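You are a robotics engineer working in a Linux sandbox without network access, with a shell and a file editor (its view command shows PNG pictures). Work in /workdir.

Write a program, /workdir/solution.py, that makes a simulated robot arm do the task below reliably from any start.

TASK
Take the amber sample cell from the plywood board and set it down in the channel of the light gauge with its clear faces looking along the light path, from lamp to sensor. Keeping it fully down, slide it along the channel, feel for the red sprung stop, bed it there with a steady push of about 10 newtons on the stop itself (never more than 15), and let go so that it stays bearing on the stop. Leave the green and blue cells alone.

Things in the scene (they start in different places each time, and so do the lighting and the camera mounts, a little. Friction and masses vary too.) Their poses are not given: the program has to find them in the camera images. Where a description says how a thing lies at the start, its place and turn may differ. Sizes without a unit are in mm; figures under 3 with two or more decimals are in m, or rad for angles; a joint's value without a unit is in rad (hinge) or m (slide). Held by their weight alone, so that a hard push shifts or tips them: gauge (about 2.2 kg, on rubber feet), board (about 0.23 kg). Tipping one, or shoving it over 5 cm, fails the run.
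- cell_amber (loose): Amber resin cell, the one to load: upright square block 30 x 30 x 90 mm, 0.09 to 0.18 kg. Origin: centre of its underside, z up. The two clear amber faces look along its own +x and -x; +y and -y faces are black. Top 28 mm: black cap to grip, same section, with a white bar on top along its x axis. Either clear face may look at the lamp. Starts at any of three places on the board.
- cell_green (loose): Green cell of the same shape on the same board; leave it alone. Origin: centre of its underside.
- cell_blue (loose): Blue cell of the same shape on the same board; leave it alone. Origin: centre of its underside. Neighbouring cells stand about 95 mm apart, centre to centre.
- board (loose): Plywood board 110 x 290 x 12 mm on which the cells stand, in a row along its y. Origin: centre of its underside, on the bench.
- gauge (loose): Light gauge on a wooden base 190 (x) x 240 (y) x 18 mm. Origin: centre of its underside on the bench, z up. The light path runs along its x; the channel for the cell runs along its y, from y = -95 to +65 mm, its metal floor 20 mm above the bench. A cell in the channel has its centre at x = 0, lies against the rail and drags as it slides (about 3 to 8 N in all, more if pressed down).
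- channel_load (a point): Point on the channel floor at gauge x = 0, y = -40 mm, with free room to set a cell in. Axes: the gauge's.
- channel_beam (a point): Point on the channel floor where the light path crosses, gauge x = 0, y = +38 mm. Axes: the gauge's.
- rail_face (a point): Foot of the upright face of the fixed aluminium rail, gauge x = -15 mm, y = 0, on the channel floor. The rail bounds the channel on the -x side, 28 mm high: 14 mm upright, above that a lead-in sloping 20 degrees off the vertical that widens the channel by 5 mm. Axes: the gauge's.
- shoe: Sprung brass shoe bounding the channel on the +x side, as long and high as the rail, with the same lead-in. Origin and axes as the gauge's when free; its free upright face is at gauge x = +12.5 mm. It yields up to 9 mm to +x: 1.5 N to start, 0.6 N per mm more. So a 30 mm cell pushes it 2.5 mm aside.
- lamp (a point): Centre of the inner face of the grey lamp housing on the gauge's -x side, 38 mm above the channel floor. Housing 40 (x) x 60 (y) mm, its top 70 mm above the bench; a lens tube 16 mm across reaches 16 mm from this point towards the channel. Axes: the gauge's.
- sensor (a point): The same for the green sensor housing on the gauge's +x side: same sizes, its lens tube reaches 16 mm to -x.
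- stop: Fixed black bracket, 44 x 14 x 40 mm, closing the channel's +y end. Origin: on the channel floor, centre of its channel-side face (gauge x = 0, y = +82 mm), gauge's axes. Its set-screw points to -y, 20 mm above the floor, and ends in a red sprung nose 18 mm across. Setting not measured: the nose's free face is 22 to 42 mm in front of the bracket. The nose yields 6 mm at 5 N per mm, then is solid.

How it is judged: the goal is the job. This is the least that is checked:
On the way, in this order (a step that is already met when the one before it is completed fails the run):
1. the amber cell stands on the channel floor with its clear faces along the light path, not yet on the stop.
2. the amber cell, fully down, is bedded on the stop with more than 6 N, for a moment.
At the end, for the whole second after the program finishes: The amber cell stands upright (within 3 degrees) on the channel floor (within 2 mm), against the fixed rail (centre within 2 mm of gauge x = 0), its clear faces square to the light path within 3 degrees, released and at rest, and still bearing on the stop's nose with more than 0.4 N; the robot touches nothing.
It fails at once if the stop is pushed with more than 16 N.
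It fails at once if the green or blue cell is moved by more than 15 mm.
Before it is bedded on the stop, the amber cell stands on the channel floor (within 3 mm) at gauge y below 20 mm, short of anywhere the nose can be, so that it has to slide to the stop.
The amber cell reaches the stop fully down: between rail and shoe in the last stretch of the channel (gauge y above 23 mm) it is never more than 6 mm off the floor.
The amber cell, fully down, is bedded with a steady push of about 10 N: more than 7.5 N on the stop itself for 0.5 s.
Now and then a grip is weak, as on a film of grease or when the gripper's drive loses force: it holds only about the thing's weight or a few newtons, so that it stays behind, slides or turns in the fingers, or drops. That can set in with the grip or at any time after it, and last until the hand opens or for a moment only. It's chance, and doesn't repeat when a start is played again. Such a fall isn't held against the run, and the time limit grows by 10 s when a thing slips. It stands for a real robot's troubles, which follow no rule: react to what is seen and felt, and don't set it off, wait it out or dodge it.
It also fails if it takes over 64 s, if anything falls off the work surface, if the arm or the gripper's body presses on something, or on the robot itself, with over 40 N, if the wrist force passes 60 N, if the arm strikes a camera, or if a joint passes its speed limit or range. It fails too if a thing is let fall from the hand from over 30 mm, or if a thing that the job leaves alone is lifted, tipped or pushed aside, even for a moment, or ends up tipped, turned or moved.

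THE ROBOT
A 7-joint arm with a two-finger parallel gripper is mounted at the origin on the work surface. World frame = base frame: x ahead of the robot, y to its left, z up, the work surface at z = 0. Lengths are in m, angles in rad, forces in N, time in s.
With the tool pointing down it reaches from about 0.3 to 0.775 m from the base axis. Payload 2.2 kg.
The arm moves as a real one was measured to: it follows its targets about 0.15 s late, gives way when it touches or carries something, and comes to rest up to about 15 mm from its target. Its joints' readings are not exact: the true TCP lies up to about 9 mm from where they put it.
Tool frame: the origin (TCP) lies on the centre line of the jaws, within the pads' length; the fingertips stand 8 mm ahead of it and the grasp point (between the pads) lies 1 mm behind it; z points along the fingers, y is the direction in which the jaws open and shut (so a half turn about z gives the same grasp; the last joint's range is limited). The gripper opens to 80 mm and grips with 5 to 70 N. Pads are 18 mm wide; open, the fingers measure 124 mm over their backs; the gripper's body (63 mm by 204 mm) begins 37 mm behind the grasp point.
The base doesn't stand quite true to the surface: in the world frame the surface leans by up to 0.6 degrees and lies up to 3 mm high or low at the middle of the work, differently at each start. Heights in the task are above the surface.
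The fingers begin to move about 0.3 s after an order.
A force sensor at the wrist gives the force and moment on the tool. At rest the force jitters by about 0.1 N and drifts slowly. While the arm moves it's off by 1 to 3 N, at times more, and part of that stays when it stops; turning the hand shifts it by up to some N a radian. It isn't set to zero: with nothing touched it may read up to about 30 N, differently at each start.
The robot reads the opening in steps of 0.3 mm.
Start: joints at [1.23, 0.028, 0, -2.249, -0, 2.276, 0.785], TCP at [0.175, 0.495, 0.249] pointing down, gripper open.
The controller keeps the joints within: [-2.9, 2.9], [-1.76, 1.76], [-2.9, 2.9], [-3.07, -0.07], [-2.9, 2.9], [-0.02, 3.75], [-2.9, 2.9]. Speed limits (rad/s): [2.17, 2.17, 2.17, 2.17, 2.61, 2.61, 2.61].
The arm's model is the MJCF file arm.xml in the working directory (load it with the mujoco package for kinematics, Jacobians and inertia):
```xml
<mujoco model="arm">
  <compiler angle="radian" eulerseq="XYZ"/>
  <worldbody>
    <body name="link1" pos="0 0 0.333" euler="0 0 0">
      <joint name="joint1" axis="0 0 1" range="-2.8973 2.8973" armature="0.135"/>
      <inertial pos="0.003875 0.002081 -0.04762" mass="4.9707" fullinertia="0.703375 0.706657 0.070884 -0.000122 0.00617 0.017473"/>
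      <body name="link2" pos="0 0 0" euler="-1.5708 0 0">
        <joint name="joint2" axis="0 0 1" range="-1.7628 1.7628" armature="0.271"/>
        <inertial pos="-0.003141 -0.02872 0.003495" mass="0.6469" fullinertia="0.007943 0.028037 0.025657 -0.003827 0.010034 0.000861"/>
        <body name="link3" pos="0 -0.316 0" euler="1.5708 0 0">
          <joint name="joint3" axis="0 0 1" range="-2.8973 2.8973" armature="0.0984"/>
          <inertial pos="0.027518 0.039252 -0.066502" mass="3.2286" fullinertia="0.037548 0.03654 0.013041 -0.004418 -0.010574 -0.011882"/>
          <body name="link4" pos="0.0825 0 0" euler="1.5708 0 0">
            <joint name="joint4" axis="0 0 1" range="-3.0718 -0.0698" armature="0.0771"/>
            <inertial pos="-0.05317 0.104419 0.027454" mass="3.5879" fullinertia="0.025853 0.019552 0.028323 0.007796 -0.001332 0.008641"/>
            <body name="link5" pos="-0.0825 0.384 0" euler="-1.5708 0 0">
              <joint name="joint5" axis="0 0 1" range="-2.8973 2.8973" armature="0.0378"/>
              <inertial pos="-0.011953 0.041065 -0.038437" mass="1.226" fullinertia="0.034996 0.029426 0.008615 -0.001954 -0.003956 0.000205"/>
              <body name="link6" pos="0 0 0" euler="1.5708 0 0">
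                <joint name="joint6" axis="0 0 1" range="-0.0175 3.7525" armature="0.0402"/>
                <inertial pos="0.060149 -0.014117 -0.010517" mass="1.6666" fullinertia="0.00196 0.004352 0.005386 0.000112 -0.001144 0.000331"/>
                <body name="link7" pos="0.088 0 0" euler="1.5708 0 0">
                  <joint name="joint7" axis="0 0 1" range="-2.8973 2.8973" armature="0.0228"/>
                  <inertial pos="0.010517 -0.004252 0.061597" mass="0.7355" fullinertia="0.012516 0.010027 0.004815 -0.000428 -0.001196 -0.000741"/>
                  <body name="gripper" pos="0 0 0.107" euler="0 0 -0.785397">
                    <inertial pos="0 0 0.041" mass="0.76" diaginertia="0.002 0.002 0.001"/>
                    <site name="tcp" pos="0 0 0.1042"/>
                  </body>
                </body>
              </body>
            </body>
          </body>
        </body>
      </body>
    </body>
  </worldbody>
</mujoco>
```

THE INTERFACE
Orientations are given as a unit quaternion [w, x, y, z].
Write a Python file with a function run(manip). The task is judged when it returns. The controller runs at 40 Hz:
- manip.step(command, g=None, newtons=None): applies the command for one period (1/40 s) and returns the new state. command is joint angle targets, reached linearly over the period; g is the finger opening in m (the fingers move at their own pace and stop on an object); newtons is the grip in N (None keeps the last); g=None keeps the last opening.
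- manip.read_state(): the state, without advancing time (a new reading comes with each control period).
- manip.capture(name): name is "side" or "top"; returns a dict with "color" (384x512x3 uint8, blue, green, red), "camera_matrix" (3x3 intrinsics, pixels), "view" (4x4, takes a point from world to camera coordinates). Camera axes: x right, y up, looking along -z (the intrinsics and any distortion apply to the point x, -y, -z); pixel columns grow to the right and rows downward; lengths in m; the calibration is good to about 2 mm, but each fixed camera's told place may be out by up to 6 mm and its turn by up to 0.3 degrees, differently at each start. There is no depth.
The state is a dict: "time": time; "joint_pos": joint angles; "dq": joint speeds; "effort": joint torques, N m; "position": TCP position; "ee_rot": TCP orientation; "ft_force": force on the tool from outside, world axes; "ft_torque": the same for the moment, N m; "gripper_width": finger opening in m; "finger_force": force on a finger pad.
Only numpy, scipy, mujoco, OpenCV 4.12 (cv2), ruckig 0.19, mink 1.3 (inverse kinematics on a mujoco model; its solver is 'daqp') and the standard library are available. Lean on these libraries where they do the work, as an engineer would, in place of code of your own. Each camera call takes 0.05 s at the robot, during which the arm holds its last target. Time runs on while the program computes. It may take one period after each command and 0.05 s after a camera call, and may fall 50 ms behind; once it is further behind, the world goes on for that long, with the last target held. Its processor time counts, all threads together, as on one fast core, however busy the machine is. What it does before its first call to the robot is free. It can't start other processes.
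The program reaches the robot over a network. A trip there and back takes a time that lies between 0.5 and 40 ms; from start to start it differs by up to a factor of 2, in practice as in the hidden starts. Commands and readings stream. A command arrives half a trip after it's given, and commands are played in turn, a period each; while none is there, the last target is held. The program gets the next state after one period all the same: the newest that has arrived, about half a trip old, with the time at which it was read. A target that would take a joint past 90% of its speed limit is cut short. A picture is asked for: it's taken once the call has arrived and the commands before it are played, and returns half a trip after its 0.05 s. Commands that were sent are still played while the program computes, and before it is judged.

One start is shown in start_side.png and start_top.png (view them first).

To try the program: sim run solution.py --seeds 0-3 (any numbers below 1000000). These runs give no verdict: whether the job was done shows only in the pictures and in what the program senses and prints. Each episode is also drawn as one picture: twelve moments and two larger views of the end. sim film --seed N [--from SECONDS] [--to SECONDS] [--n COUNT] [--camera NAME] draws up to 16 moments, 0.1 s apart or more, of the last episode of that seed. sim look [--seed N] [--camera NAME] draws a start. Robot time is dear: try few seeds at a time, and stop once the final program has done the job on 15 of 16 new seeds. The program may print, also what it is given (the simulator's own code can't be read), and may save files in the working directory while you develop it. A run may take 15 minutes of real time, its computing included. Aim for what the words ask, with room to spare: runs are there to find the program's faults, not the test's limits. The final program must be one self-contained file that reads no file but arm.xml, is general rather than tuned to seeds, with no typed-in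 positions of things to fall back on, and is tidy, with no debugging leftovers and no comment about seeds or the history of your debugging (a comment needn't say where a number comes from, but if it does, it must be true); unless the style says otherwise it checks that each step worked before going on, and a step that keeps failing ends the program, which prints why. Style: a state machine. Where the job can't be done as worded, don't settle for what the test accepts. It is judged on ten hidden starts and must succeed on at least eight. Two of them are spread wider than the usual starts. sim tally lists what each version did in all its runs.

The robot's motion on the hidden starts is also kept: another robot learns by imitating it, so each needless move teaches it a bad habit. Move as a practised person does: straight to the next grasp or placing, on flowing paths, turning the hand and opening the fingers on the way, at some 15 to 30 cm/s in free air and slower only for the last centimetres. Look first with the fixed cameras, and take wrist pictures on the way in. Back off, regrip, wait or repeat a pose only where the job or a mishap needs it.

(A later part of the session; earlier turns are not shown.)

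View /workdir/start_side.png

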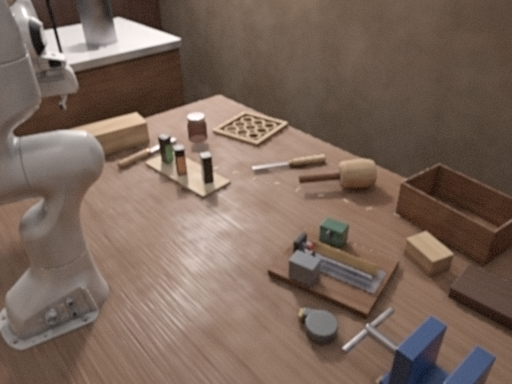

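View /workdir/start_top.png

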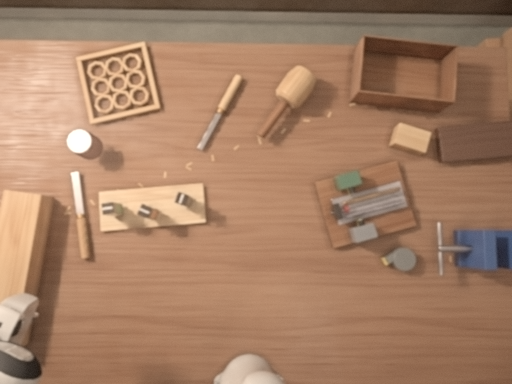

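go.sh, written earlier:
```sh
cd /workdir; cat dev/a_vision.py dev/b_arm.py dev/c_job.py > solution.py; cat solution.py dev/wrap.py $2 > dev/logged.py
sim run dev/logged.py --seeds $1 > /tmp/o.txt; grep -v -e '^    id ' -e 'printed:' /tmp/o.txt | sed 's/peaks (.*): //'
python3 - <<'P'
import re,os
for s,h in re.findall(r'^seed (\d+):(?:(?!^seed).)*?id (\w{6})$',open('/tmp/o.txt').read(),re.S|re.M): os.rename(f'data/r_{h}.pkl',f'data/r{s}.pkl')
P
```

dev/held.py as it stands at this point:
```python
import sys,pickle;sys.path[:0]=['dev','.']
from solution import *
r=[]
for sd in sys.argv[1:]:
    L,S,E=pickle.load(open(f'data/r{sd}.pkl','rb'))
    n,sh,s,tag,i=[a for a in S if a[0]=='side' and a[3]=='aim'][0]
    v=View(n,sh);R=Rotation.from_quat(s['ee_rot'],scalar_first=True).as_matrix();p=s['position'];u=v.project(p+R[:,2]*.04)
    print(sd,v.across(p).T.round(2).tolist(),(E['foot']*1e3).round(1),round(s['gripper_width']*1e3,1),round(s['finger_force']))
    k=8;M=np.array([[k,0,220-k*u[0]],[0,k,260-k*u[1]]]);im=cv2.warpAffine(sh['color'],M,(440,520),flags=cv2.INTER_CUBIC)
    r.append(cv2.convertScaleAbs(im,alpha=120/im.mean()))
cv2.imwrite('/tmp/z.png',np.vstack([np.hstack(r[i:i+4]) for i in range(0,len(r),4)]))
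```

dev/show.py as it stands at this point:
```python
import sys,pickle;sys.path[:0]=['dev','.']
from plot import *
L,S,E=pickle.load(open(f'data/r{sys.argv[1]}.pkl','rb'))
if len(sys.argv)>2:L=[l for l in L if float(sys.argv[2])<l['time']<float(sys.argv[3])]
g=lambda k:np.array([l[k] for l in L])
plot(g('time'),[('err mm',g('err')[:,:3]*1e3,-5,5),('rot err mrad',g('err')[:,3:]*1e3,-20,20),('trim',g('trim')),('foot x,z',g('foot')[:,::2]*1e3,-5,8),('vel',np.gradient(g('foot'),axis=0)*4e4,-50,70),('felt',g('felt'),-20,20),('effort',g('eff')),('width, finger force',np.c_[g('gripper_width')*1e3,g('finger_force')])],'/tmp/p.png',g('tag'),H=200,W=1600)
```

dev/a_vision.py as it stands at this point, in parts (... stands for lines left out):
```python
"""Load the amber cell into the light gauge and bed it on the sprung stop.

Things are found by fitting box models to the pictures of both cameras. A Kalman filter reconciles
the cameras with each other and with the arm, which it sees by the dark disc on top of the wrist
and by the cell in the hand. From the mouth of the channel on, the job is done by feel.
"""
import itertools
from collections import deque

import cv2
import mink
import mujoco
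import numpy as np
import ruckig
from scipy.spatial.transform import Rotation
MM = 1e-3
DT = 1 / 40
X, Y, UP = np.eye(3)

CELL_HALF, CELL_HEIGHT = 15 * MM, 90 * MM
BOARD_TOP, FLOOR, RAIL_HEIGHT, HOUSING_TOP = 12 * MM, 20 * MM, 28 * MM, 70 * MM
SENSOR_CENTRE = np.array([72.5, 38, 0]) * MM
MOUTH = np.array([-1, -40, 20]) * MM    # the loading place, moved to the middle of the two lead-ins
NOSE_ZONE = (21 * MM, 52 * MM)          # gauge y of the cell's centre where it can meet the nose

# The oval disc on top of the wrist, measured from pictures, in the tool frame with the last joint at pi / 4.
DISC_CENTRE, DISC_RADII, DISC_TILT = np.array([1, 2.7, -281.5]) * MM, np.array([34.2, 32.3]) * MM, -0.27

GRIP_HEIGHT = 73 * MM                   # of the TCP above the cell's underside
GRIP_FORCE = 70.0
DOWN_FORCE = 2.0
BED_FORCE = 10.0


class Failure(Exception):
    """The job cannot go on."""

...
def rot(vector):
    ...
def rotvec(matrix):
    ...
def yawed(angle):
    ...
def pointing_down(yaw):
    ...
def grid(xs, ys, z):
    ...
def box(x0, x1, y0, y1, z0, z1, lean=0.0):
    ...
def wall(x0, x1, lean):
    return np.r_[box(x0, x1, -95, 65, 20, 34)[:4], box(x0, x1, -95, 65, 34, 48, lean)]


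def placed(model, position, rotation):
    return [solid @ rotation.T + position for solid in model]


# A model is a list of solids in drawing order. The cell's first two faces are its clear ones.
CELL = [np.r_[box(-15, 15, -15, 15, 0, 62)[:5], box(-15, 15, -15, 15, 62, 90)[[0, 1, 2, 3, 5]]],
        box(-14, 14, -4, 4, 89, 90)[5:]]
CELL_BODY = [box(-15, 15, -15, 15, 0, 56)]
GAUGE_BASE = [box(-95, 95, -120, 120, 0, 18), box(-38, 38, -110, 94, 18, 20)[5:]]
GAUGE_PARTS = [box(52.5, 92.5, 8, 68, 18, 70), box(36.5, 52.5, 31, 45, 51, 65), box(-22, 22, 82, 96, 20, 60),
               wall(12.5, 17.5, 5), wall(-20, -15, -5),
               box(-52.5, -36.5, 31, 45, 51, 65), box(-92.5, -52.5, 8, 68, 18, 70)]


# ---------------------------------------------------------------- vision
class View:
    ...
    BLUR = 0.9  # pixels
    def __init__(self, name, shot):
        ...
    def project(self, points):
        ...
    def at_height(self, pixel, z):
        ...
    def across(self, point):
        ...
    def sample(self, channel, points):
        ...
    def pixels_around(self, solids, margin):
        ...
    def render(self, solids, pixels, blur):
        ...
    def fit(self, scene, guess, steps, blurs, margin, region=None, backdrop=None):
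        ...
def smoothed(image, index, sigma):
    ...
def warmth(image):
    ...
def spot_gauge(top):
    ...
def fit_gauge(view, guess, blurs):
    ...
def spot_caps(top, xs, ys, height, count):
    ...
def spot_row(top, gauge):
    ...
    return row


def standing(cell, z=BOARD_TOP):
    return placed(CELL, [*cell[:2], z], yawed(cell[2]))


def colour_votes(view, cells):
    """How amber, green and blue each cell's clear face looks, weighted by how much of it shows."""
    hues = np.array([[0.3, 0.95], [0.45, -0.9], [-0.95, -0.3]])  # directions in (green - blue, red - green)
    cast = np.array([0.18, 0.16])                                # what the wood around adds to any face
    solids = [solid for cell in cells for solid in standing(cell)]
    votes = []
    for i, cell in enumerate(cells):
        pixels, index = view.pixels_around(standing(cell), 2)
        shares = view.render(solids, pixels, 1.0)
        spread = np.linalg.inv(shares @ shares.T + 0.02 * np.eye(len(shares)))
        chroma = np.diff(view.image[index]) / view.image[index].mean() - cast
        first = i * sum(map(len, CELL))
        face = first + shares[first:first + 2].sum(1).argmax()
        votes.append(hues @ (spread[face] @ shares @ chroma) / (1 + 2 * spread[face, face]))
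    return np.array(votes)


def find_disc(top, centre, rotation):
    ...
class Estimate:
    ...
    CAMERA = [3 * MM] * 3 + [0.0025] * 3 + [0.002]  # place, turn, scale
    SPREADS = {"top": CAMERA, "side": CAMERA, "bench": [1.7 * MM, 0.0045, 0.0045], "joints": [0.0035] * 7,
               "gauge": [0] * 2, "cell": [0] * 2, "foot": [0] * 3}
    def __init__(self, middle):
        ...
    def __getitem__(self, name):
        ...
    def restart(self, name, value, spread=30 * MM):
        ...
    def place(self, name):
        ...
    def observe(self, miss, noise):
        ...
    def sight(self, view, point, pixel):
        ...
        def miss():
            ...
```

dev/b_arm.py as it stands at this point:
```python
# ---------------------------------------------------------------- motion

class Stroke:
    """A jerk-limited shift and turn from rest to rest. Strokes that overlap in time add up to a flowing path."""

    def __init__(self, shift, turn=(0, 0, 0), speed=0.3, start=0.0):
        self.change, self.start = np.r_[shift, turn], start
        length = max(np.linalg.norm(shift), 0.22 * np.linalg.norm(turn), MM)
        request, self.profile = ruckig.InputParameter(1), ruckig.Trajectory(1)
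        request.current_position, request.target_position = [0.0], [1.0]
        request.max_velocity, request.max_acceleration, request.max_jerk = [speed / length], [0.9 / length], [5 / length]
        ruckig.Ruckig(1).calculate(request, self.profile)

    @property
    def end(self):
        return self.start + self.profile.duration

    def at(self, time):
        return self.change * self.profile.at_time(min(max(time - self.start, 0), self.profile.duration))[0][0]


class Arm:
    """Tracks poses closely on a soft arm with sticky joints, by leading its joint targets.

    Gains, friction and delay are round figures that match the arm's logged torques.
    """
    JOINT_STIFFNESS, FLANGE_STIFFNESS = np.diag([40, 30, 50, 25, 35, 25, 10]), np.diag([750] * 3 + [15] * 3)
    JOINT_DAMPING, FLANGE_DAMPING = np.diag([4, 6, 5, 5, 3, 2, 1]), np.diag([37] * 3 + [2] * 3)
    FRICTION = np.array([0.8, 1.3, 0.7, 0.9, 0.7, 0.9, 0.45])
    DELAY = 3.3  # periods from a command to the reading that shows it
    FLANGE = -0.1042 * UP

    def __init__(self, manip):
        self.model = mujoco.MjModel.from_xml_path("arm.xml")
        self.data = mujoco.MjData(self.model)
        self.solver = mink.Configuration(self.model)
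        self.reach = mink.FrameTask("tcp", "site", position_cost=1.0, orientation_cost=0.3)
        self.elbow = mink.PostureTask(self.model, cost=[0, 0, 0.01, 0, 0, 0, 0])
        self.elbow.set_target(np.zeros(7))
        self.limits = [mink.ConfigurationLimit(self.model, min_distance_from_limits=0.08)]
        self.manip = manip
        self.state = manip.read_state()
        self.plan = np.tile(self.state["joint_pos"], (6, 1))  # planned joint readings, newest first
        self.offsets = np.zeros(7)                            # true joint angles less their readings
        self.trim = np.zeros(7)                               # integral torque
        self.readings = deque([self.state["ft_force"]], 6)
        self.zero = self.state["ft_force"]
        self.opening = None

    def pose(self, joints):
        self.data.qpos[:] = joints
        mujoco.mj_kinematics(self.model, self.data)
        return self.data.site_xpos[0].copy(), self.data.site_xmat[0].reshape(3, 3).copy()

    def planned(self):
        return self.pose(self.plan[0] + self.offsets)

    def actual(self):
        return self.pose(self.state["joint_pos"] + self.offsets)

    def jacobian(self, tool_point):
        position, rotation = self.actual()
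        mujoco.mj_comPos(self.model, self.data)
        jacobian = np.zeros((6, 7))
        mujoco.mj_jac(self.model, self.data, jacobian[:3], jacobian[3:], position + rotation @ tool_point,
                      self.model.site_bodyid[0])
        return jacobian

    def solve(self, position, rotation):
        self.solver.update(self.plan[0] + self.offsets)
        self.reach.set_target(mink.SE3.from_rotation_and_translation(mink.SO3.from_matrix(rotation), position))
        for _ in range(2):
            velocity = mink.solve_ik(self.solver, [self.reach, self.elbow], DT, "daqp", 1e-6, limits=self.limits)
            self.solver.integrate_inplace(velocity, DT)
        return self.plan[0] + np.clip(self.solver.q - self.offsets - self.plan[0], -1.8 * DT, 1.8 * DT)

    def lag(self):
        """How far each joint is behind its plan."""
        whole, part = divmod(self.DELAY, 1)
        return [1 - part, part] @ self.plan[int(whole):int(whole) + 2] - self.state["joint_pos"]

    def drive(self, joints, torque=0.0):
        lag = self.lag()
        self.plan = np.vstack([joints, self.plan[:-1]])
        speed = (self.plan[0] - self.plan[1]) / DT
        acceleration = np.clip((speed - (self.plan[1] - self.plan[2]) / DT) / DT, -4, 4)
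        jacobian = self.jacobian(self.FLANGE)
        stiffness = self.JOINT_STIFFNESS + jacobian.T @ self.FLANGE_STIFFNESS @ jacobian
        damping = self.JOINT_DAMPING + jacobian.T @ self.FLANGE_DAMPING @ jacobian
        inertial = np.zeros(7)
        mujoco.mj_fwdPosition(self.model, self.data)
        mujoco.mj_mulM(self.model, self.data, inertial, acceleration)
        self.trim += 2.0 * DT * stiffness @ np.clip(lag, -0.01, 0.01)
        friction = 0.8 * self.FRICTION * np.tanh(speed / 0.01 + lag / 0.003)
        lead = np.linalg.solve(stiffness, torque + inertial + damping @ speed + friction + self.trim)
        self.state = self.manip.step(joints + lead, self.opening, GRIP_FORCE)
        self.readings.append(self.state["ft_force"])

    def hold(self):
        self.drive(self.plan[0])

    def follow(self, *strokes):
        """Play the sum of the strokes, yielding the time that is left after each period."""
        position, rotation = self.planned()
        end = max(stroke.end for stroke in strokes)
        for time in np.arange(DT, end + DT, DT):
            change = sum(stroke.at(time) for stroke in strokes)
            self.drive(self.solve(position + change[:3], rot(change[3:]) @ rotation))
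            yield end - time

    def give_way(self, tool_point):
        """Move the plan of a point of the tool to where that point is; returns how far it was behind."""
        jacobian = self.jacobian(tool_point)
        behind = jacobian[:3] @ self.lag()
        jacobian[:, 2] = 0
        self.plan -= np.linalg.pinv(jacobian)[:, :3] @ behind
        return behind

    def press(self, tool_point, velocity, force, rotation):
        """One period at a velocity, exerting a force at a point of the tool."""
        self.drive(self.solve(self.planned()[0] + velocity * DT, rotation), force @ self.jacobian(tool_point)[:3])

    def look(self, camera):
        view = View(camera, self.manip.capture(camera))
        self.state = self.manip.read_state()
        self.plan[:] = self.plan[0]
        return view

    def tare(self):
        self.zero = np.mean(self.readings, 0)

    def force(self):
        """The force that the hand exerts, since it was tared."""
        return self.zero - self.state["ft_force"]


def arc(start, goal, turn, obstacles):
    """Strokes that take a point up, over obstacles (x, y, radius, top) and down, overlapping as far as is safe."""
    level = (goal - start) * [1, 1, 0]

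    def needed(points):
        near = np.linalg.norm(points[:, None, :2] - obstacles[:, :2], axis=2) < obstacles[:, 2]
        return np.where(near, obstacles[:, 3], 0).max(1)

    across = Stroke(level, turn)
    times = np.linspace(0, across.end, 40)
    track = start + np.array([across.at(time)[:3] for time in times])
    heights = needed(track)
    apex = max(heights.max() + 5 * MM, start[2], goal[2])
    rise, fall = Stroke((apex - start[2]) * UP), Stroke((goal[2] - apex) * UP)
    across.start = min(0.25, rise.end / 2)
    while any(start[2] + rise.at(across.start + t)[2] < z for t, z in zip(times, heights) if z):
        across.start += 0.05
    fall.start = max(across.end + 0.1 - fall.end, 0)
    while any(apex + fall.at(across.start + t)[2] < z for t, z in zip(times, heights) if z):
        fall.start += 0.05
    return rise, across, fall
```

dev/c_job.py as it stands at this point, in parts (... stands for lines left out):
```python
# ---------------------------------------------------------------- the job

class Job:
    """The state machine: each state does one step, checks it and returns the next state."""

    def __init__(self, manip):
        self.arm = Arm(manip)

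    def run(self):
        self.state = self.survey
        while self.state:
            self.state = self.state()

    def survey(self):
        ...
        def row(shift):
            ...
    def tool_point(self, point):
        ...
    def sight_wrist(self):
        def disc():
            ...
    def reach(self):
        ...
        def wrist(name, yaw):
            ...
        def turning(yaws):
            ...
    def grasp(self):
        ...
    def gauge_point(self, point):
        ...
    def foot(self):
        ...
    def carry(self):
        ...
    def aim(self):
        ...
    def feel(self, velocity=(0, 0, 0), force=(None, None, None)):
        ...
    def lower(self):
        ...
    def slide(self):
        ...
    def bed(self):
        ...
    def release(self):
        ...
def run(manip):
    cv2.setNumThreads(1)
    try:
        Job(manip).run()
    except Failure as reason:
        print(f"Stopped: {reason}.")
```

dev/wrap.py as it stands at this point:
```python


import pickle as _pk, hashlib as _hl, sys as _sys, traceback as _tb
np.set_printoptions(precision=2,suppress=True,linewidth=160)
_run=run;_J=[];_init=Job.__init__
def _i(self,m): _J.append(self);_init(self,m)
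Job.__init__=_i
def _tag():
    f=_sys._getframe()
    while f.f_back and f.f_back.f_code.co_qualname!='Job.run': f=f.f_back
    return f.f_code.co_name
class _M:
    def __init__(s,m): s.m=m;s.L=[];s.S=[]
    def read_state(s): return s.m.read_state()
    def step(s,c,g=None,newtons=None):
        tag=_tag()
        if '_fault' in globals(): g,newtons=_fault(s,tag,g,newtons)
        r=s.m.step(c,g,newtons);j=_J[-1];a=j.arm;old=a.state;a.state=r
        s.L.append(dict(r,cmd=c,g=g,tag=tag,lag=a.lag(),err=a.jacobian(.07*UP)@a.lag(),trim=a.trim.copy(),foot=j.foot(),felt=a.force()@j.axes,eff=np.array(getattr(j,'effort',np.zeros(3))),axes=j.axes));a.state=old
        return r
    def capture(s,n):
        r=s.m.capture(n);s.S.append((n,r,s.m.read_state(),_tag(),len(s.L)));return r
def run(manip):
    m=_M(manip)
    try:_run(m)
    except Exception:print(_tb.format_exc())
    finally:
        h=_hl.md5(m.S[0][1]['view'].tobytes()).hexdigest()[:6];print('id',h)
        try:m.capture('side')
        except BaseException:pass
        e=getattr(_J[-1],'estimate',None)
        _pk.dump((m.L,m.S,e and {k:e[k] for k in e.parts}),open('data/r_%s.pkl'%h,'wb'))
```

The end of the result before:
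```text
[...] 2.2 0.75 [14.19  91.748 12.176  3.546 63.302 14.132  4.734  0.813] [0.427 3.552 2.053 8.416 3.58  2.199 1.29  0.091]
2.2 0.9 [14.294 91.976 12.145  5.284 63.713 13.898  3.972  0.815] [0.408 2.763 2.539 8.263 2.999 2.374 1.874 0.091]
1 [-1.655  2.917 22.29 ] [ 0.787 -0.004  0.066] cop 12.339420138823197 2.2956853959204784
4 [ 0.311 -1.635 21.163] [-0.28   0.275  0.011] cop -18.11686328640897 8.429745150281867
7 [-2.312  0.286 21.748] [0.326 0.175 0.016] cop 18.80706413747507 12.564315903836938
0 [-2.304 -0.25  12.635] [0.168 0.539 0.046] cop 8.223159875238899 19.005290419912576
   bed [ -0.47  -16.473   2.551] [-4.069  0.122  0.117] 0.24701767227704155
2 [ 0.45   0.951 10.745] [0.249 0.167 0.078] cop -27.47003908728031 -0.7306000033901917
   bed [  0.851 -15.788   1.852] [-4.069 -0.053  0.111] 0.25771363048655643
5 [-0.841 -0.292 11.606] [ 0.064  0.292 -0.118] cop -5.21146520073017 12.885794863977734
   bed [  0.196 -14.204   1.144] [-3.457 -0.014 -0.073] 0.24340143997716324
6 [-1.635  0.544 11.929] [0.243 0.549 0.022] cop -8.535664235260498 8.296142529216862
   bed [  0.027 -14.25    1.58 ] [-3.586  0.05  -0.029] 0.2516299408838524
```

```bash
cd /workdir; cat > dev/fy.py <<'E'
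import sys,pickle,cv2,numpy as np
T=[]
for sd in sys.argv[1:]:
    L,S,E=pickle.load(open(f'data/r{sd}.pkl','rb'));L=[l for l in L if l['tag'] in('slide','bed','release')]
    y0=max(l['foot'][1] for l in L if l['tag']=='bed');im=np.full((500,800,3),255,np.uint8)
    P=lambda l:(int(750+(l['foot'][1]-y0)*7e4),int(440-l['felt'][1]*20))
    im[:,50::70]=220;im[40::100]=200
    for l in L:cv2.circle(im,P(l),2,{'slide':(0,150,0),'bed':(0,0,255),'release':(255,0,0)}[l['tag']] if l['finger_force']>20 else (0,0,0),-1)
    cv2.putText(im,sd+'  1 mm x 5 N grid',(10,20),0,.6,0);T.append(im)
cv2.imwrite('/tmp/p.png',np.vstack([np.hstack(T[i:i+2]) for i in range(0,len(T),2)]))
E
python3 dev/fy.py 0 2 5 6
```

View /tmp/p.png

View /workdir/pics/film_55_3.png

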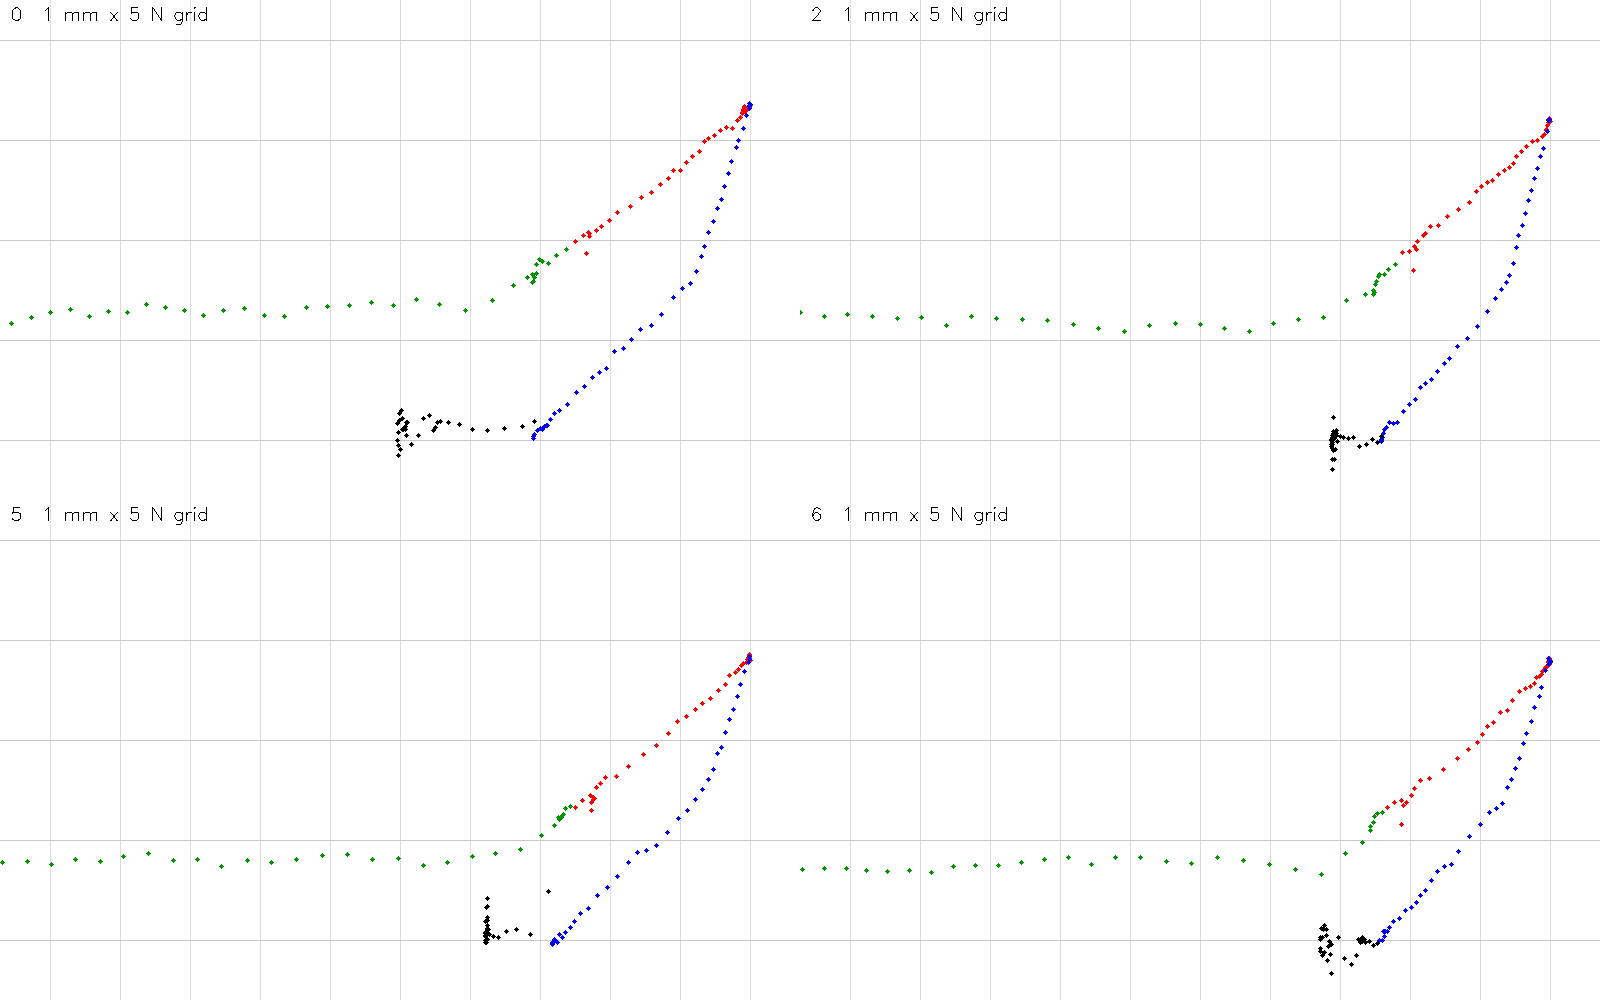

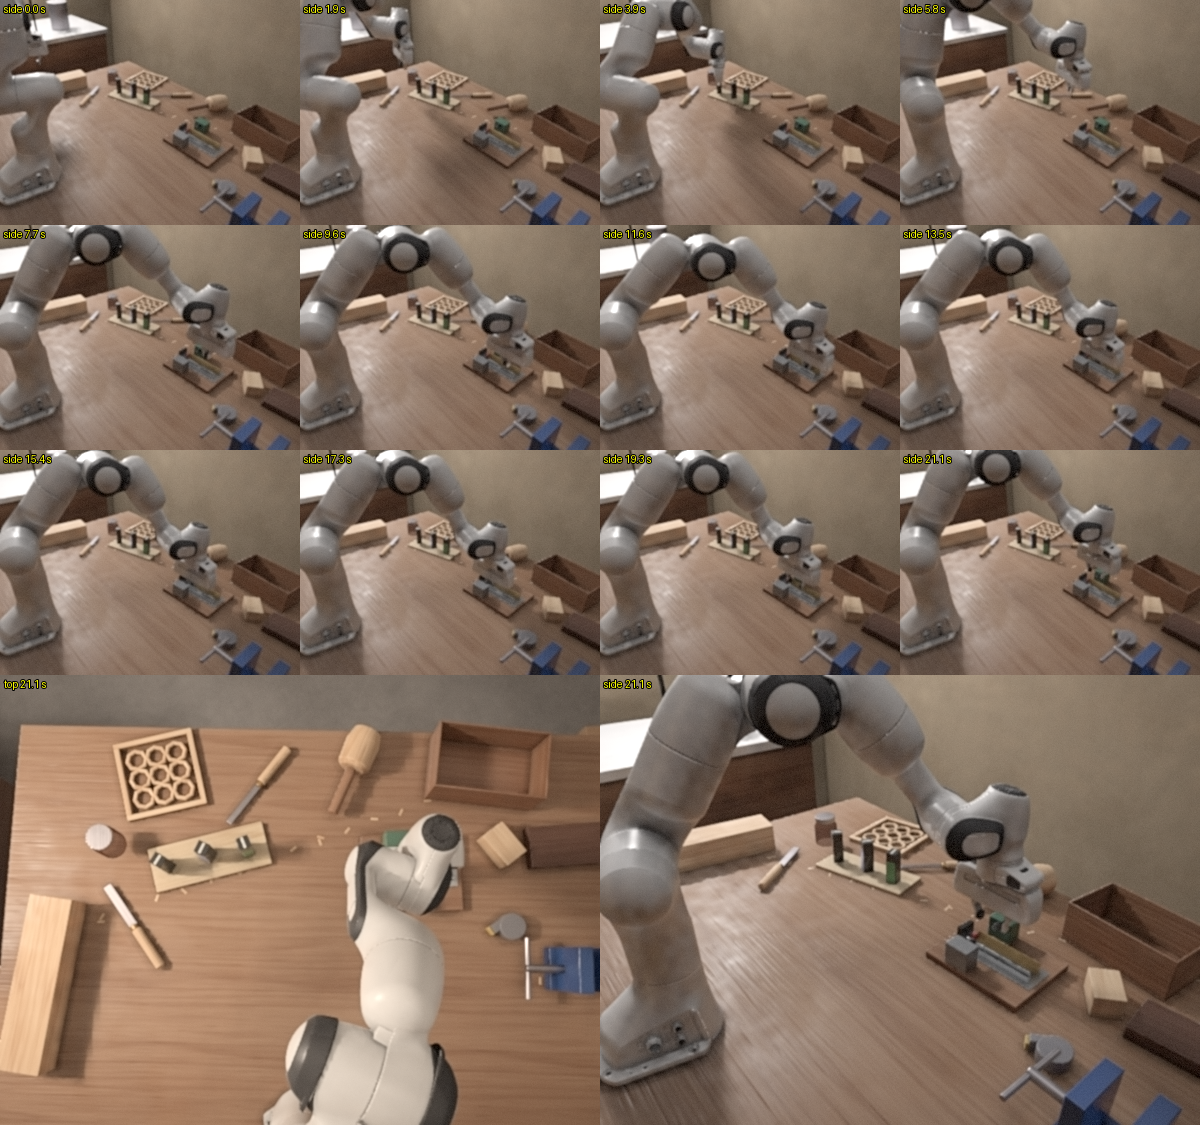

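```bash
cd /workdir; python3 - <<'E'
s=open('dev/a_vision.py').read()
a=s.index("# A model is a list");b=s.index("GAUGE_BASE =")
s=s[:a]+'''# A model is a list of solids in drawing order. Sizes that the task doesn't give are measured from pictures.
# The cell is a black block, drawn slim as it looks slim, with two clear panels and a white bar.
CELL = [box(-14, 14, -14, 14, 0, 90), box(-14.5, 14.5, -12.7, 12.7, 2, 62.5)[:2], box(-14, 14, -4, 4, 89, 90)[5:]]
CELL_FACES, CLEAR_FACES, BAR_FACE = 9, np.array([6, 7]), 8
CELL_BELOW_FINGERS = [box(-15, 15, -15, 15, 0, 56)]
'''+s[b:]
s=s.replace('''        first = i * sum(map(len, CELL))
        face = first + shares[first:first + 2].sum(1).argmax()
''','''        face = max(i * CELL_FACES + CLEAR_FACES, key=lambda face: shares[face].sum())
''')
s=s.replace("from collections import deque","from collections import Counter, deque")
s=s.replace("NOSE_ZONE = (21 * MM, 52 * MM)          # gauge y of the cell's centre where it can meet the nose","NOSE_ZONE = (15 * MM, 57 * MM)          # gauge y of the cell's centre at the nose, with room for error")
open('dev/a_vision.py','w').write(s)
s=open('dev/b_arm.py').read()
s=s.replace('''    def give_way(''','''    def move(self, *strokes):
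        for _ in self.follow(*strokes):
            pass

    def stroke_to(self, position, rotation, speed=0.3):
        start, turned = self.planned()
        return Stroke(position - start, rotvec(rotation @ turned.T), speed)

    def brake(self):
        stride = self.plan[0] - self.plan[1]
        for share in np.linspace(0.9, 0, 10):
            self.drive(self.plan[0] + share * stride)

    def give_way(''')
open('dev/b_arm.py','w').write(s)
E
cat > dev/c_job.py <<'E'
# ---------------------------------------------------------------- the job

class Job:
    """The state machine: each state does one step, checks it and returns the next state.

    survey > reach > grasp > carry > aim > lower > slide > bed > release > confirm
    After a mishap: put_back, leave_rim, regrip, search, stand_up.
    """
    TRIES = 5

    def __init__(self, manip):
        self.arm = Arm(manip)
        self.effort = np.zeros(3)  # the force asked of the arm in contact, in the gauge's axes
        self.drags = []            # the force along the channel, sampled while the cell slides
        self.touch = None          # gauge y at which the stop was felt

    def run(self):
        state, visits = self.survey, Counter()
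        while state:
            visits[state.__name__] += 1
            if visits[state.__name__] > self.TRIES:
                raise Failure(f"no headway after {self.TRIES} tries of the step '{state.__name__}'")
            state = state()

    # ---- sensing and acting, shared by the states

    def tool_point(self, point):
        position, rotation = self.arm.pose(self.arm.state["joint_pos"] + self.estimate["joints"])
        return position + rotation @ point

    def gauge_point(self, point):
        return self.estimate.place("gauge") + self.axes @ point

    def foot(self):
        """The middle of the held cell's underside, from the channel floor's origin in the gauge's axes."""
        return (self.tool_point(self.estimate["foot"]) - self.gauge_point(FLOOR * UP)) @ self.axes

    def hand_empty(self):
        return self.arm.state["gripper_width"] < 24 * MM

    def grip_firm(self):
        state = self.arm.state
        return state["finger_force"] > GRIP_FORCE / 2 and abs(state["gripper_width"] - 2 * CELL_HALF) < 2 * MM

    def close(self, wait):
        """Shut the fingers, passing each period with wait(); True once they hold the cell firmly."""
        self.arm.opening, firm = 0.0, 0
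        for _ in periods(1.2):
            wait()
            firm = firm + 1 if self.grip_firm() else 0
            if firm == 2 or self.hand_empty():
                break
        return self.grip_firm()

    def let_go(self, opening):
        self.arm.opening = opening
        for _ in periods(1.5):
            self.arm.hold()
            if self.arm.state["gripper_width"] > opening - 2 * MM:
                return
        raise Failure("the fingers don't open")

    def sight_wrist(self):
        def disc():
            joints = self.arm.state["joint_pos"] + self.estimate["joints"]
            position, rotation = self.arm.pose([*joints[:6], np.pi / 4])
            return position + rotation @ DISC_CENTRE, rotation @ rot(DISC_TILT * Y)

        top = self.arm.look("top")
        pixel = find_disc(top, *disc())
        if pixel is None:
            print("The wrist isn't seen: going by the joint readings.")
            return
        self.estimate.sight(top, lambda: disc()[0], pixel)
        self.arm.offsets = self.estimate["joints"]

    def feel(self, velocity=(0, 0, 0), force=(None, None, None)):
        """One period in contact. Each gauge axis keeps the force given for it or else its velocity.

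        Returns where the cell's foot is and the force that the hand exerts.
        """
        foot = self.estimate["foot"]
        behind, felt = self.arm.give_way(foot) @ self.axes, self.arm.force() @ self.axes
        for axis, wanted in enumerate(force):
            self.effort[axis] += 800 * behind[axis] if wanted is None else 3 * DT * np.clip(wanted - felt[axis], -8, 8)
        self.effort = np.clip(self.effort, felt - 7, felt + 7)
        self.arm.press(foot, self.axes @ velocity, self.axes @ self.effort, self.hand)
        return self.foot(), self.arm.force() @ self.axes

    def obstacles(self):
        """Rows of x, y, radius and height that a carried cell's foot has to keep out of."""
        cells = [[x, y, 55 * MM, BOARD_TOP + CELL_HEIGHT + 15 * MM] for x, y, _ in self.others]
        parts = [[*self.gauge_point(part)[:2], 65 * MM, HOUSING_TOP + 20 * MM]
                 for part in (SENSOR_CENTRE, SENSOR_CENTRE * [-1, 1, 1], 89 * MM * Y)]
        return np.array(cells + parts)

    # ---- the job's steps

    def survey(self):
        """Find the gauge and the cells, and tell which cell is the amber one."""
        top, side = self.first_top, self.first_side = self.arm.look("top"), self.arm.look("side")
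        gauge = fit_gauge(top, spot_gauge(top), [2, 1, 1, 0, 0])
        side_gauge = fit_gauge(side, gauge, [3, 3, 3, 3, 1.5, 1.5, 0, 0, 0])
        if abs(gauge[2] - side_gauge[2]) > 0.07:
            raise Failure("the cameras disagree about the gauge")
        cells = np.array([fit_standing(top, cap, BOARD_TOP) for cap in spot_row(top, gauge)])
        cells = cells[np.argsort(-np.linalg.norm(cells[:, :2] - side.centre[:2], axis=1))]
        side_cells = fit_row(side, cells, (side_gauge - gauge)[:2])
        votes = colour_votes(top, cells) + colour_votes(side, side_cells)
        amber, *others = max(itertools.permutations(range(3)), key=lambda order: votes[order, range(3)].sum())

        self.estimate = estimate = Estimate((gauge[:2] + cells[1, :2]) / 2)
        for name, height, poses in (("gauge", 35 * MM, (gauge, side_gauge)),
                                    ("cell", 80 * MM, (cells[amber], side_cells[amber]))):
            estimate.restart(name, poses[0][:2])
            for view, pose in zip((top, side), poses):
                estimate.sight(view, lambda: estimate.place(name) + height * UP, view.project(np.r_[pose[:2], height]))
        self.gauge_yaw = (gauge[2] + side_gauge[2]) / 2
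        self.axes = yawed(self.gauge_yaw)
        self.first_cell, self.cell_yaw, self.support = cells[amber], cells[amber, 2], BOARD_TOP
        self.others = cells[others] + [*(estimate["cell"] - cells[amber, :2]), 0]
        return self.reach

    def reach(self):
        """Come over the cell with the jaws facing its black sides, so that a pad will push it along the channel."""
        arm, estimate = self.arm, self.estimate

        def turning(yaws):
            bearings = [np.arctan2(*estimate[name][::-1]) for name in ("cell", "gauge")]
            last_joint = np.subtract(bearings, yaws) + np.pi / 4
            return (np.diff([arm.plan[0, 6], *last_joint]) ** 2).sum() + 100 * (abs(last_joint) > 2.6).sum()

        halves = np.pi * np.arange(-2, 3)
        grasp_yaw, self.load_yaw = min(itertools.product(self.cell_yaw + halves, self.gauge_yaw + halves), key=turning)
        self.hand = pointing_down(grasp_yaw)
        arm.opening = self.opening = opening_beside(self.others, estimate.place("cell"), self.hand)
        position, rotation = arm.planned()
        shift = estimate.place("cell") + (max(self.support, BOARD_TOP) + CELL_HEIGHT + 32 * MM) * UP - position
        across, down = Stroke(shift * [1, 1, 0.6], rotvec(self.hand @ rotation.T)), Stroke(shift * [0, 0, 0.4])
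        down.start = max(across.end + 0.1 - down.end, 0)
        arm.move(across, down)
        self.sight_wrist()
        return self.grasp

    def grasp(self):
        """Come down around the cap and grip it."""
        arm, estimate = self.arm, self.estimate
        arm.tare()
        position, rotation = arm.planned()
        shift = estimate.place("cell") + (self.support + GRIP_HEIGHT) * UP - position
        for left in arm.follow(Stroke(shift * [1, 1, 0], rotvec(self.hand @ rotation.T)), Stroke(shift * UP, speed=0.1)):
            if arm.force()[2] < -10:
                print("A finger met something on the way down.")
                return self.search
            if left < 0.2:
                arm.opening = 0.0  # ordered early, as the fingers start late
        if not self.close(arm.hold):
            print("The grip didn't take.")
            if self.hand_empty():
                return self.search
            self.let_go(self.opening)
            return self.grasp

        def off_its_place():
            return ((self.tool_point(estimate["foot"]) - estimate.place("cell") - self.support * UP) @ self.hand)[::2]

        estimate.restart("foot", GRIP_HEIGHT * UP, LOOSE_IN_HAND)
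        estimate.observe(off_its_place, 0.7 * MM)
        return self.carry

    def carry(self):
        """Take the cell in one arc to just above the channel."""
        arm = self.arm
        position, rotation = arm.planned()
        start, hand = position + rotation @ self.estimate["foot"], pointing_down(self.load_yaw)
        goal = self.gauge_point(MOUTH + (RAIL_HEIGHT + 18 * MM) * UP)
        for _ in arm.follow(*arc(start, goal, rotvec(hand @ rotation.T), self.obstacles())):
            still_rising = np.linalg.norm((arm.planned()[0] - position)[:2]) < 5 * MM
            if self.hand_empty() or still_rising and not self.grip_firm():
                print("The grip gave way.")
                arm.brake()
                return self.search if self.hand_empty() else self.put_back
        self.hand, self.drags, self.touch = hand, [], None
        return self.aim

    def aim(self):
        """See where the cell really hangs and centre it over the channel."""
        arm, estimate = self.arm, self.estimate
        self.sight_wrist()
        side = arm.look("side")
        foot, rotation = self.tool_point(estimate["foot"]), arm.actual()[1] @ pointing_down(0)
        across = side.across(foot)
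        shift, match = side.fit(lambda p: placed(CELL, foot + across @ p, rotation), [0, 0], [MM, MM], [2, 2, 1, 1, 0, 0, 0], 4,
                                placed(CELL_BELOW_FINGERS, foot, rotation), self.first_side.image)
        estimate.sight(side, lambda: self.tool_point(estimate["foot"]), side.project(foot + across @ shift))
        arm.offsets = estimate["joints"]
        above = self.gauge_point(MOUTH + (RAIL_HEIGHT + 5 * MM) * UP)
        arm.move(arm.stroke_to(above - self.hand @ estimate["foot"], self.hand))
        arm.tare()
        return self.lower

    def lower(self):
        """Press the cell down between rail and shoe, yielding sideways, until it stands on the floor."""
        at, speed, heights = self.foot(), 0.0, deque(maxlen=4)
        self.effort = np.zeros(3)
        for _ in periods(6):
            speed = min(speed + 0.3 * DT, np.interp(at[2], [3 * MM, 10 * MM], [0.018, 0.035]))
            at, felt = self.feel(-speed * UP, (0 if at[2] < 24 * MM else None, None, None))
            heights.append(at[2])
            if self.hand_empty():
                print("The cell has left the hand.")
                return self.search
            seated = abs(at[2]) < 6 * MM
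            if np.ptp(heights) < 0.3 * MM and -felt[2] > (9 if seated else 16) or at[2] < -26 * MM:
                if at[2] > 22 * MM:
                    return self.leave_rim
                if not (seated and self.grip_firm()):
                    return self.regrip
                return self.slide if self.touch is None else self.bed
        raise Failure("the channel's floor isn't felt")

    def slide(self):
        """Slide along the floor, learning the drag, until the force rises above it."""
        at, speed = self.foot(), 0.0
        floor = at[2]
        for _ in periods(10):
            speed = min(speed + 0.15 * DT, np.interp(at[1], [-2 * MM, NOSE_ZONE[0]], [0.05, 0.014]))
            before = at[1]
            at, felt = self.feel(speed * Y, (0, None, -DOWN_FORCE))
            if not self.grip_firm() or abs(at[2] - floor) > 4 * MM:
                return self.regrip
            if at[1] - before > 0.008 * DT:
                self.drags.append(felt[1])
            if at[1] > NOSE_ZONE[0] and len(self.drags) > 12:
                if (self.arm.force(3) @ self.axes)[1] > self.drag() + 2.2:
                    self.touch = at[1]
                    return self.bed
            if felt[1] > 16:
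                raise Failure("the cell jams in the channel")
            if at[1] > NOSE_ZONE[1]:
                break
        raise Failure("the stop isn't felt")

    def drag(self):
        """The drag over the last stretch of free sliding, the force sensor's drift included."""
        return np.median(self.drags[-28:-4])

    def bed(self):
        """Push with the drag plus the bedding force, and hold that steady."""
        floor, steady, wanted = self.foot()[2], 0.0, self.drag() + BED_FORCE
        for _ in periods(5):
            at, felt = self.feel(force=(0, wanted, -DOWN_FORCE))
            if not self.grip_firm() or abs(at[2] - floor) > 4 * MM:
                return self.regrip
            if at[1] - self.touch > 7 * MM:
                print("That was a tight spot, not the stop.")
                self.effort[1], self.touch = self.drag(), None
                return self.slide
            steady = steady + DT if abs(felt[1] - wanted) < 1.2 else 0.0
            if steady > 0.9:
                print(f"Bedded with {felt[1] - self.drag():.1f} N on top of {self.drag():.1f} N of drag.")
                return self.release
        raise Failure("the push on the stop doesn't steady")

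    def release(self):
        """Ease off, so that the channel's friction keeps the nose compressed, then open and rise."""
        arm = self.arm
        for _ in periods(4):
            self.rest, felt = self.feel(force=(0, 0.5, -1))
            if felt[1] < 2.5:
                arm.opening = WIDE
            if arm.opening and arm.state["gripper_width"] > 2 * CELL_HALF + MM:
                break
        else:
            raise Failure("the cell can't be let go")
        arm.trim += self.axes @ self.effort @ arm.jacobian(self.estimate["foot"])[:3]
        arm.move(Stroke(70 * MM * UP, start=2 * DT))
        return self.confirm

    def confirm(self):
        return None

    # ---- recoveries

    def set_down(self, goal, opening):
        """Lower the held cell until it stands at `goal`, and let go."""
        arm = self.arm
        height = min(self.tool_point(self.estimate["foot"])[2] - goal[2], 20 * MM)
        arm.move(arm.stroke_to(goal + height * UP - self.hand @ self.estimate["foot"], self.hand, 0.15))
        arm.tare()
        self.effort = np.zeros(3)
        for _ in periods((height + 8 * MM) / 0.025):
            if self.hand_empty() or self.feel(-0.025 * UP)[1][2] < -4:
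                break
        self.let_go(opening)

    def put_back(self):
        """Return a weakly held cell to where it stood."""
        self.set_down(self.estimate.place("cell") + self.support * UP, self.opening)
        return self.grasp

    def leave_rim(self):
        """The cell stands on top of the rail or the shoe: the moment tells which. Step in from it."""
        print("The cell met the channel's rim.")
        arm, foot = self.arm, self.estimate["foot"]
        outward = np.sign(arm.moment(foot) @ self.axes[:, 1])
        arm.move(Stroke(3 * MM * UP), Stroke(-4 * MM * outward * self.axes[:, 0], start=0.15))
        return self.lower

    def regrip(self):
        """The cell has slipped but stands in the channel: take hold of its cap afresh."""
        print("The cell slipped in the channel.")
        arm = self.arm
        self.let_go(WIDE)
        arm.move(arm.stroke_to(self.gauge_point([0, self.foot()[1], FLOOR + GRIP_HEIGHT]), self.hand))
        arm.tare()
        self.estimate.restart("foot", GRIP_HEIGHT * UP, LOOSE_IN_HAND)
        self.effort = np.zeros(3)
        if self.close(lambda: self.feel(force=(None, 0, None))):
            return self.lower
        return self.search if self.hand_empty() else self.regrip

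    def search(self):
        """Clear the cameras' view and look for the lost cell."""
        arm = self.arm
        position, rotation = arm.planned()
        arm.opening = WIDE
        rise = Stroke((0.25 - position[2]) * UP)
        aside = Stroke((yawed(1.0) @ X * 0.4 - position) * [1, 1, 0], rotvec(pointing_down(1.0) @ rotation.T), start=rise.end / 2)
        arm.move(rise, aside)
        arm.look("top"), arm.look("side")
        raise Failure("lost")


def periods(seconds):
    return range(round(seconds / DT))


def opening_beside(others, place, hand):
    """A finger opening that shares the spare room evenly between the cell and its neighbours."""
    outline = grid(*[np.linspace(-CELL_HALF, CELL_HALF, 7)] * 2, 0).reshape(-1, 3)
    near = abs((np.vstack([outline @ yawed(yaw).T + [x, y, 0] for x, y, yaw in others]) - place) @ hand)
    spare = near[near[:, 0] < 17 * MM, 1].min(initial=1) - CELL_HALF - FINGER_THICKNESS
    return float(np.clip(2 * CELL_HALF + spare, 39 * MM, WIDE))


def run(manip):
    cv2.setNumThreads(1)
    try:
        Job(manip).run()
    except Failure as reason:
        print(f"Stopped: {reason}.")
E
python3 - <<'E'
s=open('dev/a_vision.py').read()
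s=s.replace("GRIP_FORCE = 70.0\n","""LOOSE_IN_HAND = np.array([10, 0.2, 10]) * MM  # the jaws fix the cell's place only along their own axis
WIDE, FINGER_THICKNESS = 54 * MM, 18 * MM
GRIP_FORCE = 70.0
""")
s=s.replace('''def colour_votes(''','''def fit_standing(top, guess, z):
    return top.fit(lambda cell: standing(cell, z), guess, [MM, MM, 0.03], [1, 0, 0, 0, 0], 2)[0]


def fit_row(view, cells, shift):
    """The cells, farthest first, shifted together to match the picture."""
    def row(shift):
        return [solid for cell in cells + [*shift, 0] for solid in standing(cell)]

    for blurs, margin in (([3, 2, 2, 1, 1], 5), ([1, 0, 0, 0], 2)):
        shift, _ = view.fit(row, shift, [2 * MM] * 2, blurs, margin)
    return cells + [*shift, 0]


def colour_votes(''')
open('dev/a_vision.py','w').write(s)
s=open('dev/b_arm.py').read()
s=s.replace("    FLANGE = -0.1042 * UP\n","    FLANGE, FORCE_SENSOR = -0.1042 * UP, -0.2 * UP  # in the tool frame\n")
s=s.replace('''        self.readings = deque([self.state["ft_force"]], 6)
        self.zero = self.state["ft_force"]
''','''        self.zero = np.r_[self.state["ft_force"], self.state["ft_torque"]]
        self.wrenches = [self.zero]
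''').replace('self.readings.append(self.state["ft_force"])','self.wrenches.append(np.r_[self.state["ft_force"], self.state["ft_torque"]])')
a=s.index("    def tare(");b=s.index("def arc(")
s=s[:a]+'''    def tare(self):
        self.zero = np.mean(self.wrenches[-8:], 0)

    def force(self, count=1):
        """The force that the hand exerts, averaged over the last readings."""
        return (self.zero - np.mean(self.wrenches[-count:], 0))[:3]

    def moment(self, tool_point):
        """The moment that the hand exerts about a point of the tool."""
        force, moment = np.split(self.zero - np.mean(self.wrenches[-3:], 0), 2)
        return moment - np.cross(self.actual()[1] @ (tool_point - self.FORCE_SENSOR), force)


'''+s[b:]
open('dev/b_arm.py','w').write(s)
s=open('dev/wrap.py').read()
s=s.replace("        e=getattr(","""        print(' '.join('%s@%.1f%s'%(k,g[-1]['time'],(g[-1]['foot']*1e3).round(1).tolist() if k in('lower','slide') else '') for k,g in((k,list(g)) for k,g in itertools.groupby(m.L,lambda l:l['tag']))))
        e=getattr(""")
open('dev/wrap.py','w').write(s)
E
bash dev/go.sh 0-15 | grep -v drawn
```

```text
seed 0: ran (16.49 s, 0.24 s of it while the program computed)
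  {'wrist_N': 15.84, 'joint_speed': 0.28}
    Bedded with 10.2 N on top of 5.5 N of drag.
    reach@2.7 grasp@4.0 carry@6.6 aim@7.1 lower@8.7[2.4, -40.1, -0.6] slide@11.7[2.7, 31.9, -0.0] bed@13.1 release@15.1
seed 1: ran (17.65 s, 0.27 s of it while the program computed)
  {'wrist_N': 18.25, 'joint_speed': 0.48}
    Bedded with 10.0 N on top of 6.1 N of drag.
    reach@2.8 grasp@4.1 carry@6.5 aim@7.1 lower@8.4[-0.7, -40.3, 1.6] slide@11.9[-0.6, 39.0, 1.7] bed@14.1 release@16.3
seed 2: ran (16.92 s, 0.25 s of it while the program computed)
  {'wrist_N': 15.98, 'joint_speed': 0.33}
    Bedded with 10.3 N on top of 6.1 N of drag.
    reach@2.9 grasp@4.1 carry@6.6 aim@7.2 lower@8.7[1.6, -39.8, -0.7] slide@12.1[2.0, 37.4, 0.1] bed@13.6 release@15.6
seed 3: ran (17.81 s, 0.28 s of it while the program computed)
  {'wrist_N': 14.85, 'joint_speed': 0.33}
    Bedded with 10.2 N on top of 4.2 N of drag.
    reach@2.5 grasp@3.8 carry@6.8 aim@7.4 lower@8.8[-0.1, -39.5, 1.2] slide@12.7[0.7, 43.8, 1.4] bed@14.4 release@16.4
seed 4: ran (15.82 s, 0.2 s of it while the program computed)
  {'wrist_N': 14.71, 'joint_speed': 0.42}
    Bedded with 10.0 N on top of 4.3 N of drag.
    reach@2.6 grasp@3.8 carry@5.9 aim@6.5 lower@7.9[1.2, -39.8, 1.3] slide@11.1[1.3, 34.2, 1.5] bed@12.6 release@14.5
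seed 5: ran (19.39 s, 0.25 s of it while the program computed)
  {'wrist_N': 13.87, 'joint_speed': 0.31}
    The grip gave way.
    Bedded with 10.1 N on top of 4.2 N of drag.
    reach@2.3 grasp@3.6 carry@4.0 put_back@5.4 grasp@6.2 carry@8.8 aim@9.5 lower@10.8[2.1, -40.0, 0.3] slide@14.7[2.0, 43.8, 1.1] bed@16.1 release@18.0
seed 6: ran (15.33 s, 0.26 s of it while the program computed)
  {'wrist_N': 14.14, 'joint_speed': 0.29}
    Bedded with 10.2 N on top of 4.3 N of drag.
    reach@2.4 grasp@3.6 carry@6.0 aim@6.6 lower@7.9[1.7, -39.6, 0.5] slide@10.5[1.1, 26.5, 0.6] bed@12.0 release@14.0
seed 7: ran (17.07 s, 0.23 s of it while the program computed)
  {'wrist_N': 14.46, 'joint_speed': 0.28}
    Bedded with 10.4 N on top of 3.7 N of drag.
    reach@2.7 grasp@4.0 carry@6.5 aim@7.1 lower@8.6[-0.3, -39.5, 0.8] slide@12.2[0.1, 40.7, 1.5] bed@13.7 release@15.7
seed 8: ran (15.71 s, 0.29 s of it while the program computed)
  {'wrist_N': 14.44, 'joint_speed': 0.38}
    Bedded with 10.1 N on top of 3.8 N of drag.
    reach@2.4 grasp@3.5 carry@6.0 aim@6.6 lower@7.9[0.1, -40.0, 2.0] slide@10.6[0.4, 28.7, 2.0] bed@12.2 release@14.3
seed 9: ran (16.37 s, 0.29 s of it while the program computed)
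  {'wrist_N': 15.81, 'joint_speed': 0.38}
    Bedded with 10.5 N on top of 5.8 N of drag.
    reach@3.2 grasp@4.4 carry@6.3 aim@6.9 lower@8.2[-1.0, -40.0, 1.4] slide@11.3[-0.6, 32.5, 1.1] bed@12.8 release@15.0
seed 10: ran (16.63 s, 0.28 s of it while the program computed)
  {'wrist_N': 15.43, 'joint_speed': 0.32}
    Bedded with 10.1 N on top of 4.8 N of drag.
    reach@2.7 grasp@3.9 carry@6.7 aim@7.3 lower@8.6[-0.3, -39.5, 1.9] slide@11.9[0.2, 35.3, 2.2] bed@13.3 release@15.3
seed 11: ran (16.85 s, 0.3 s of it while the program computed)
  {'wrist_N': 14.11, 'joint_speed': 0.29}
    Bedded with 10.0 N on top of 4.3 N of drag.
    reach@3.0 grasp@4.3 carry@6.2 aim@6.8 lower@8.2[2.0, -40.1, 0.6] slide@12.1[2.9, 45.7, 0.8] bed@13.5 release@15.5
seed 12: ran (17.19 s, 0.26 s of it while the program computed)
  {'wrist_N': 15.99, 'joint_speed': 0.42}
    The cell met the channel's rim.
    Bedded with 10.1 N on top of 5.3 N of drag.
    reach@2.2 grasp@3.5 carry@6.3 aim@6.9 lower@7.6[0.2, -40.1, 26.7] leave_rim@8.1 lower@9.2[6.9, -40.8, 0.9] slide@12.1[7.4, 30.9, 0.5] bed@13.7 release@15.8
seed 13: ran (17.52 s, 0.23 s of it while the program computed)
  {'wrist_N': 14.85, 'joint_speed': 0.34}
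    Bedded with 10.4 N on top of 4.8 N of drag.
    reach@3.0 grasp@4.3 carry@6.7 aim@7.2 lower@8.7[0.3, -39.7, 0.9] slide@12.7[0.3, 44.7, 1.0] bed@14.1 release@16.1
seed 14: ran (16.46 s, 0.23 s of it while the program computed)
  {'wrist_N': 15.39, 'joint_speed': 0.28}
    Bedded with 10.5 N on top of 5.4 N of drag.
    reach@2.4 grasp@3.7 carry@6.2 aim@6.8 lower@8.0[-1.4, -39.8, 3.0] slide@11.3[-0.5, 35.3, 2.7] bed@12.9 release@15.1
seed 15: ran (16.32 s, 0.27 s of it while the program computed)
  {'wrist_N': 15.19, 'joint_speed': 0.28}
    Bedded with 10.1 N on top of 5.4 N of drag.
    reach@2.4 grasp@3.6 carry@6.2 aim@6.8 lower@8.3[2.9, -39.8, -3.7] slide@11.5[3.0, 34.3, -3.0] bed@13.0 release@14.9
16 run
```

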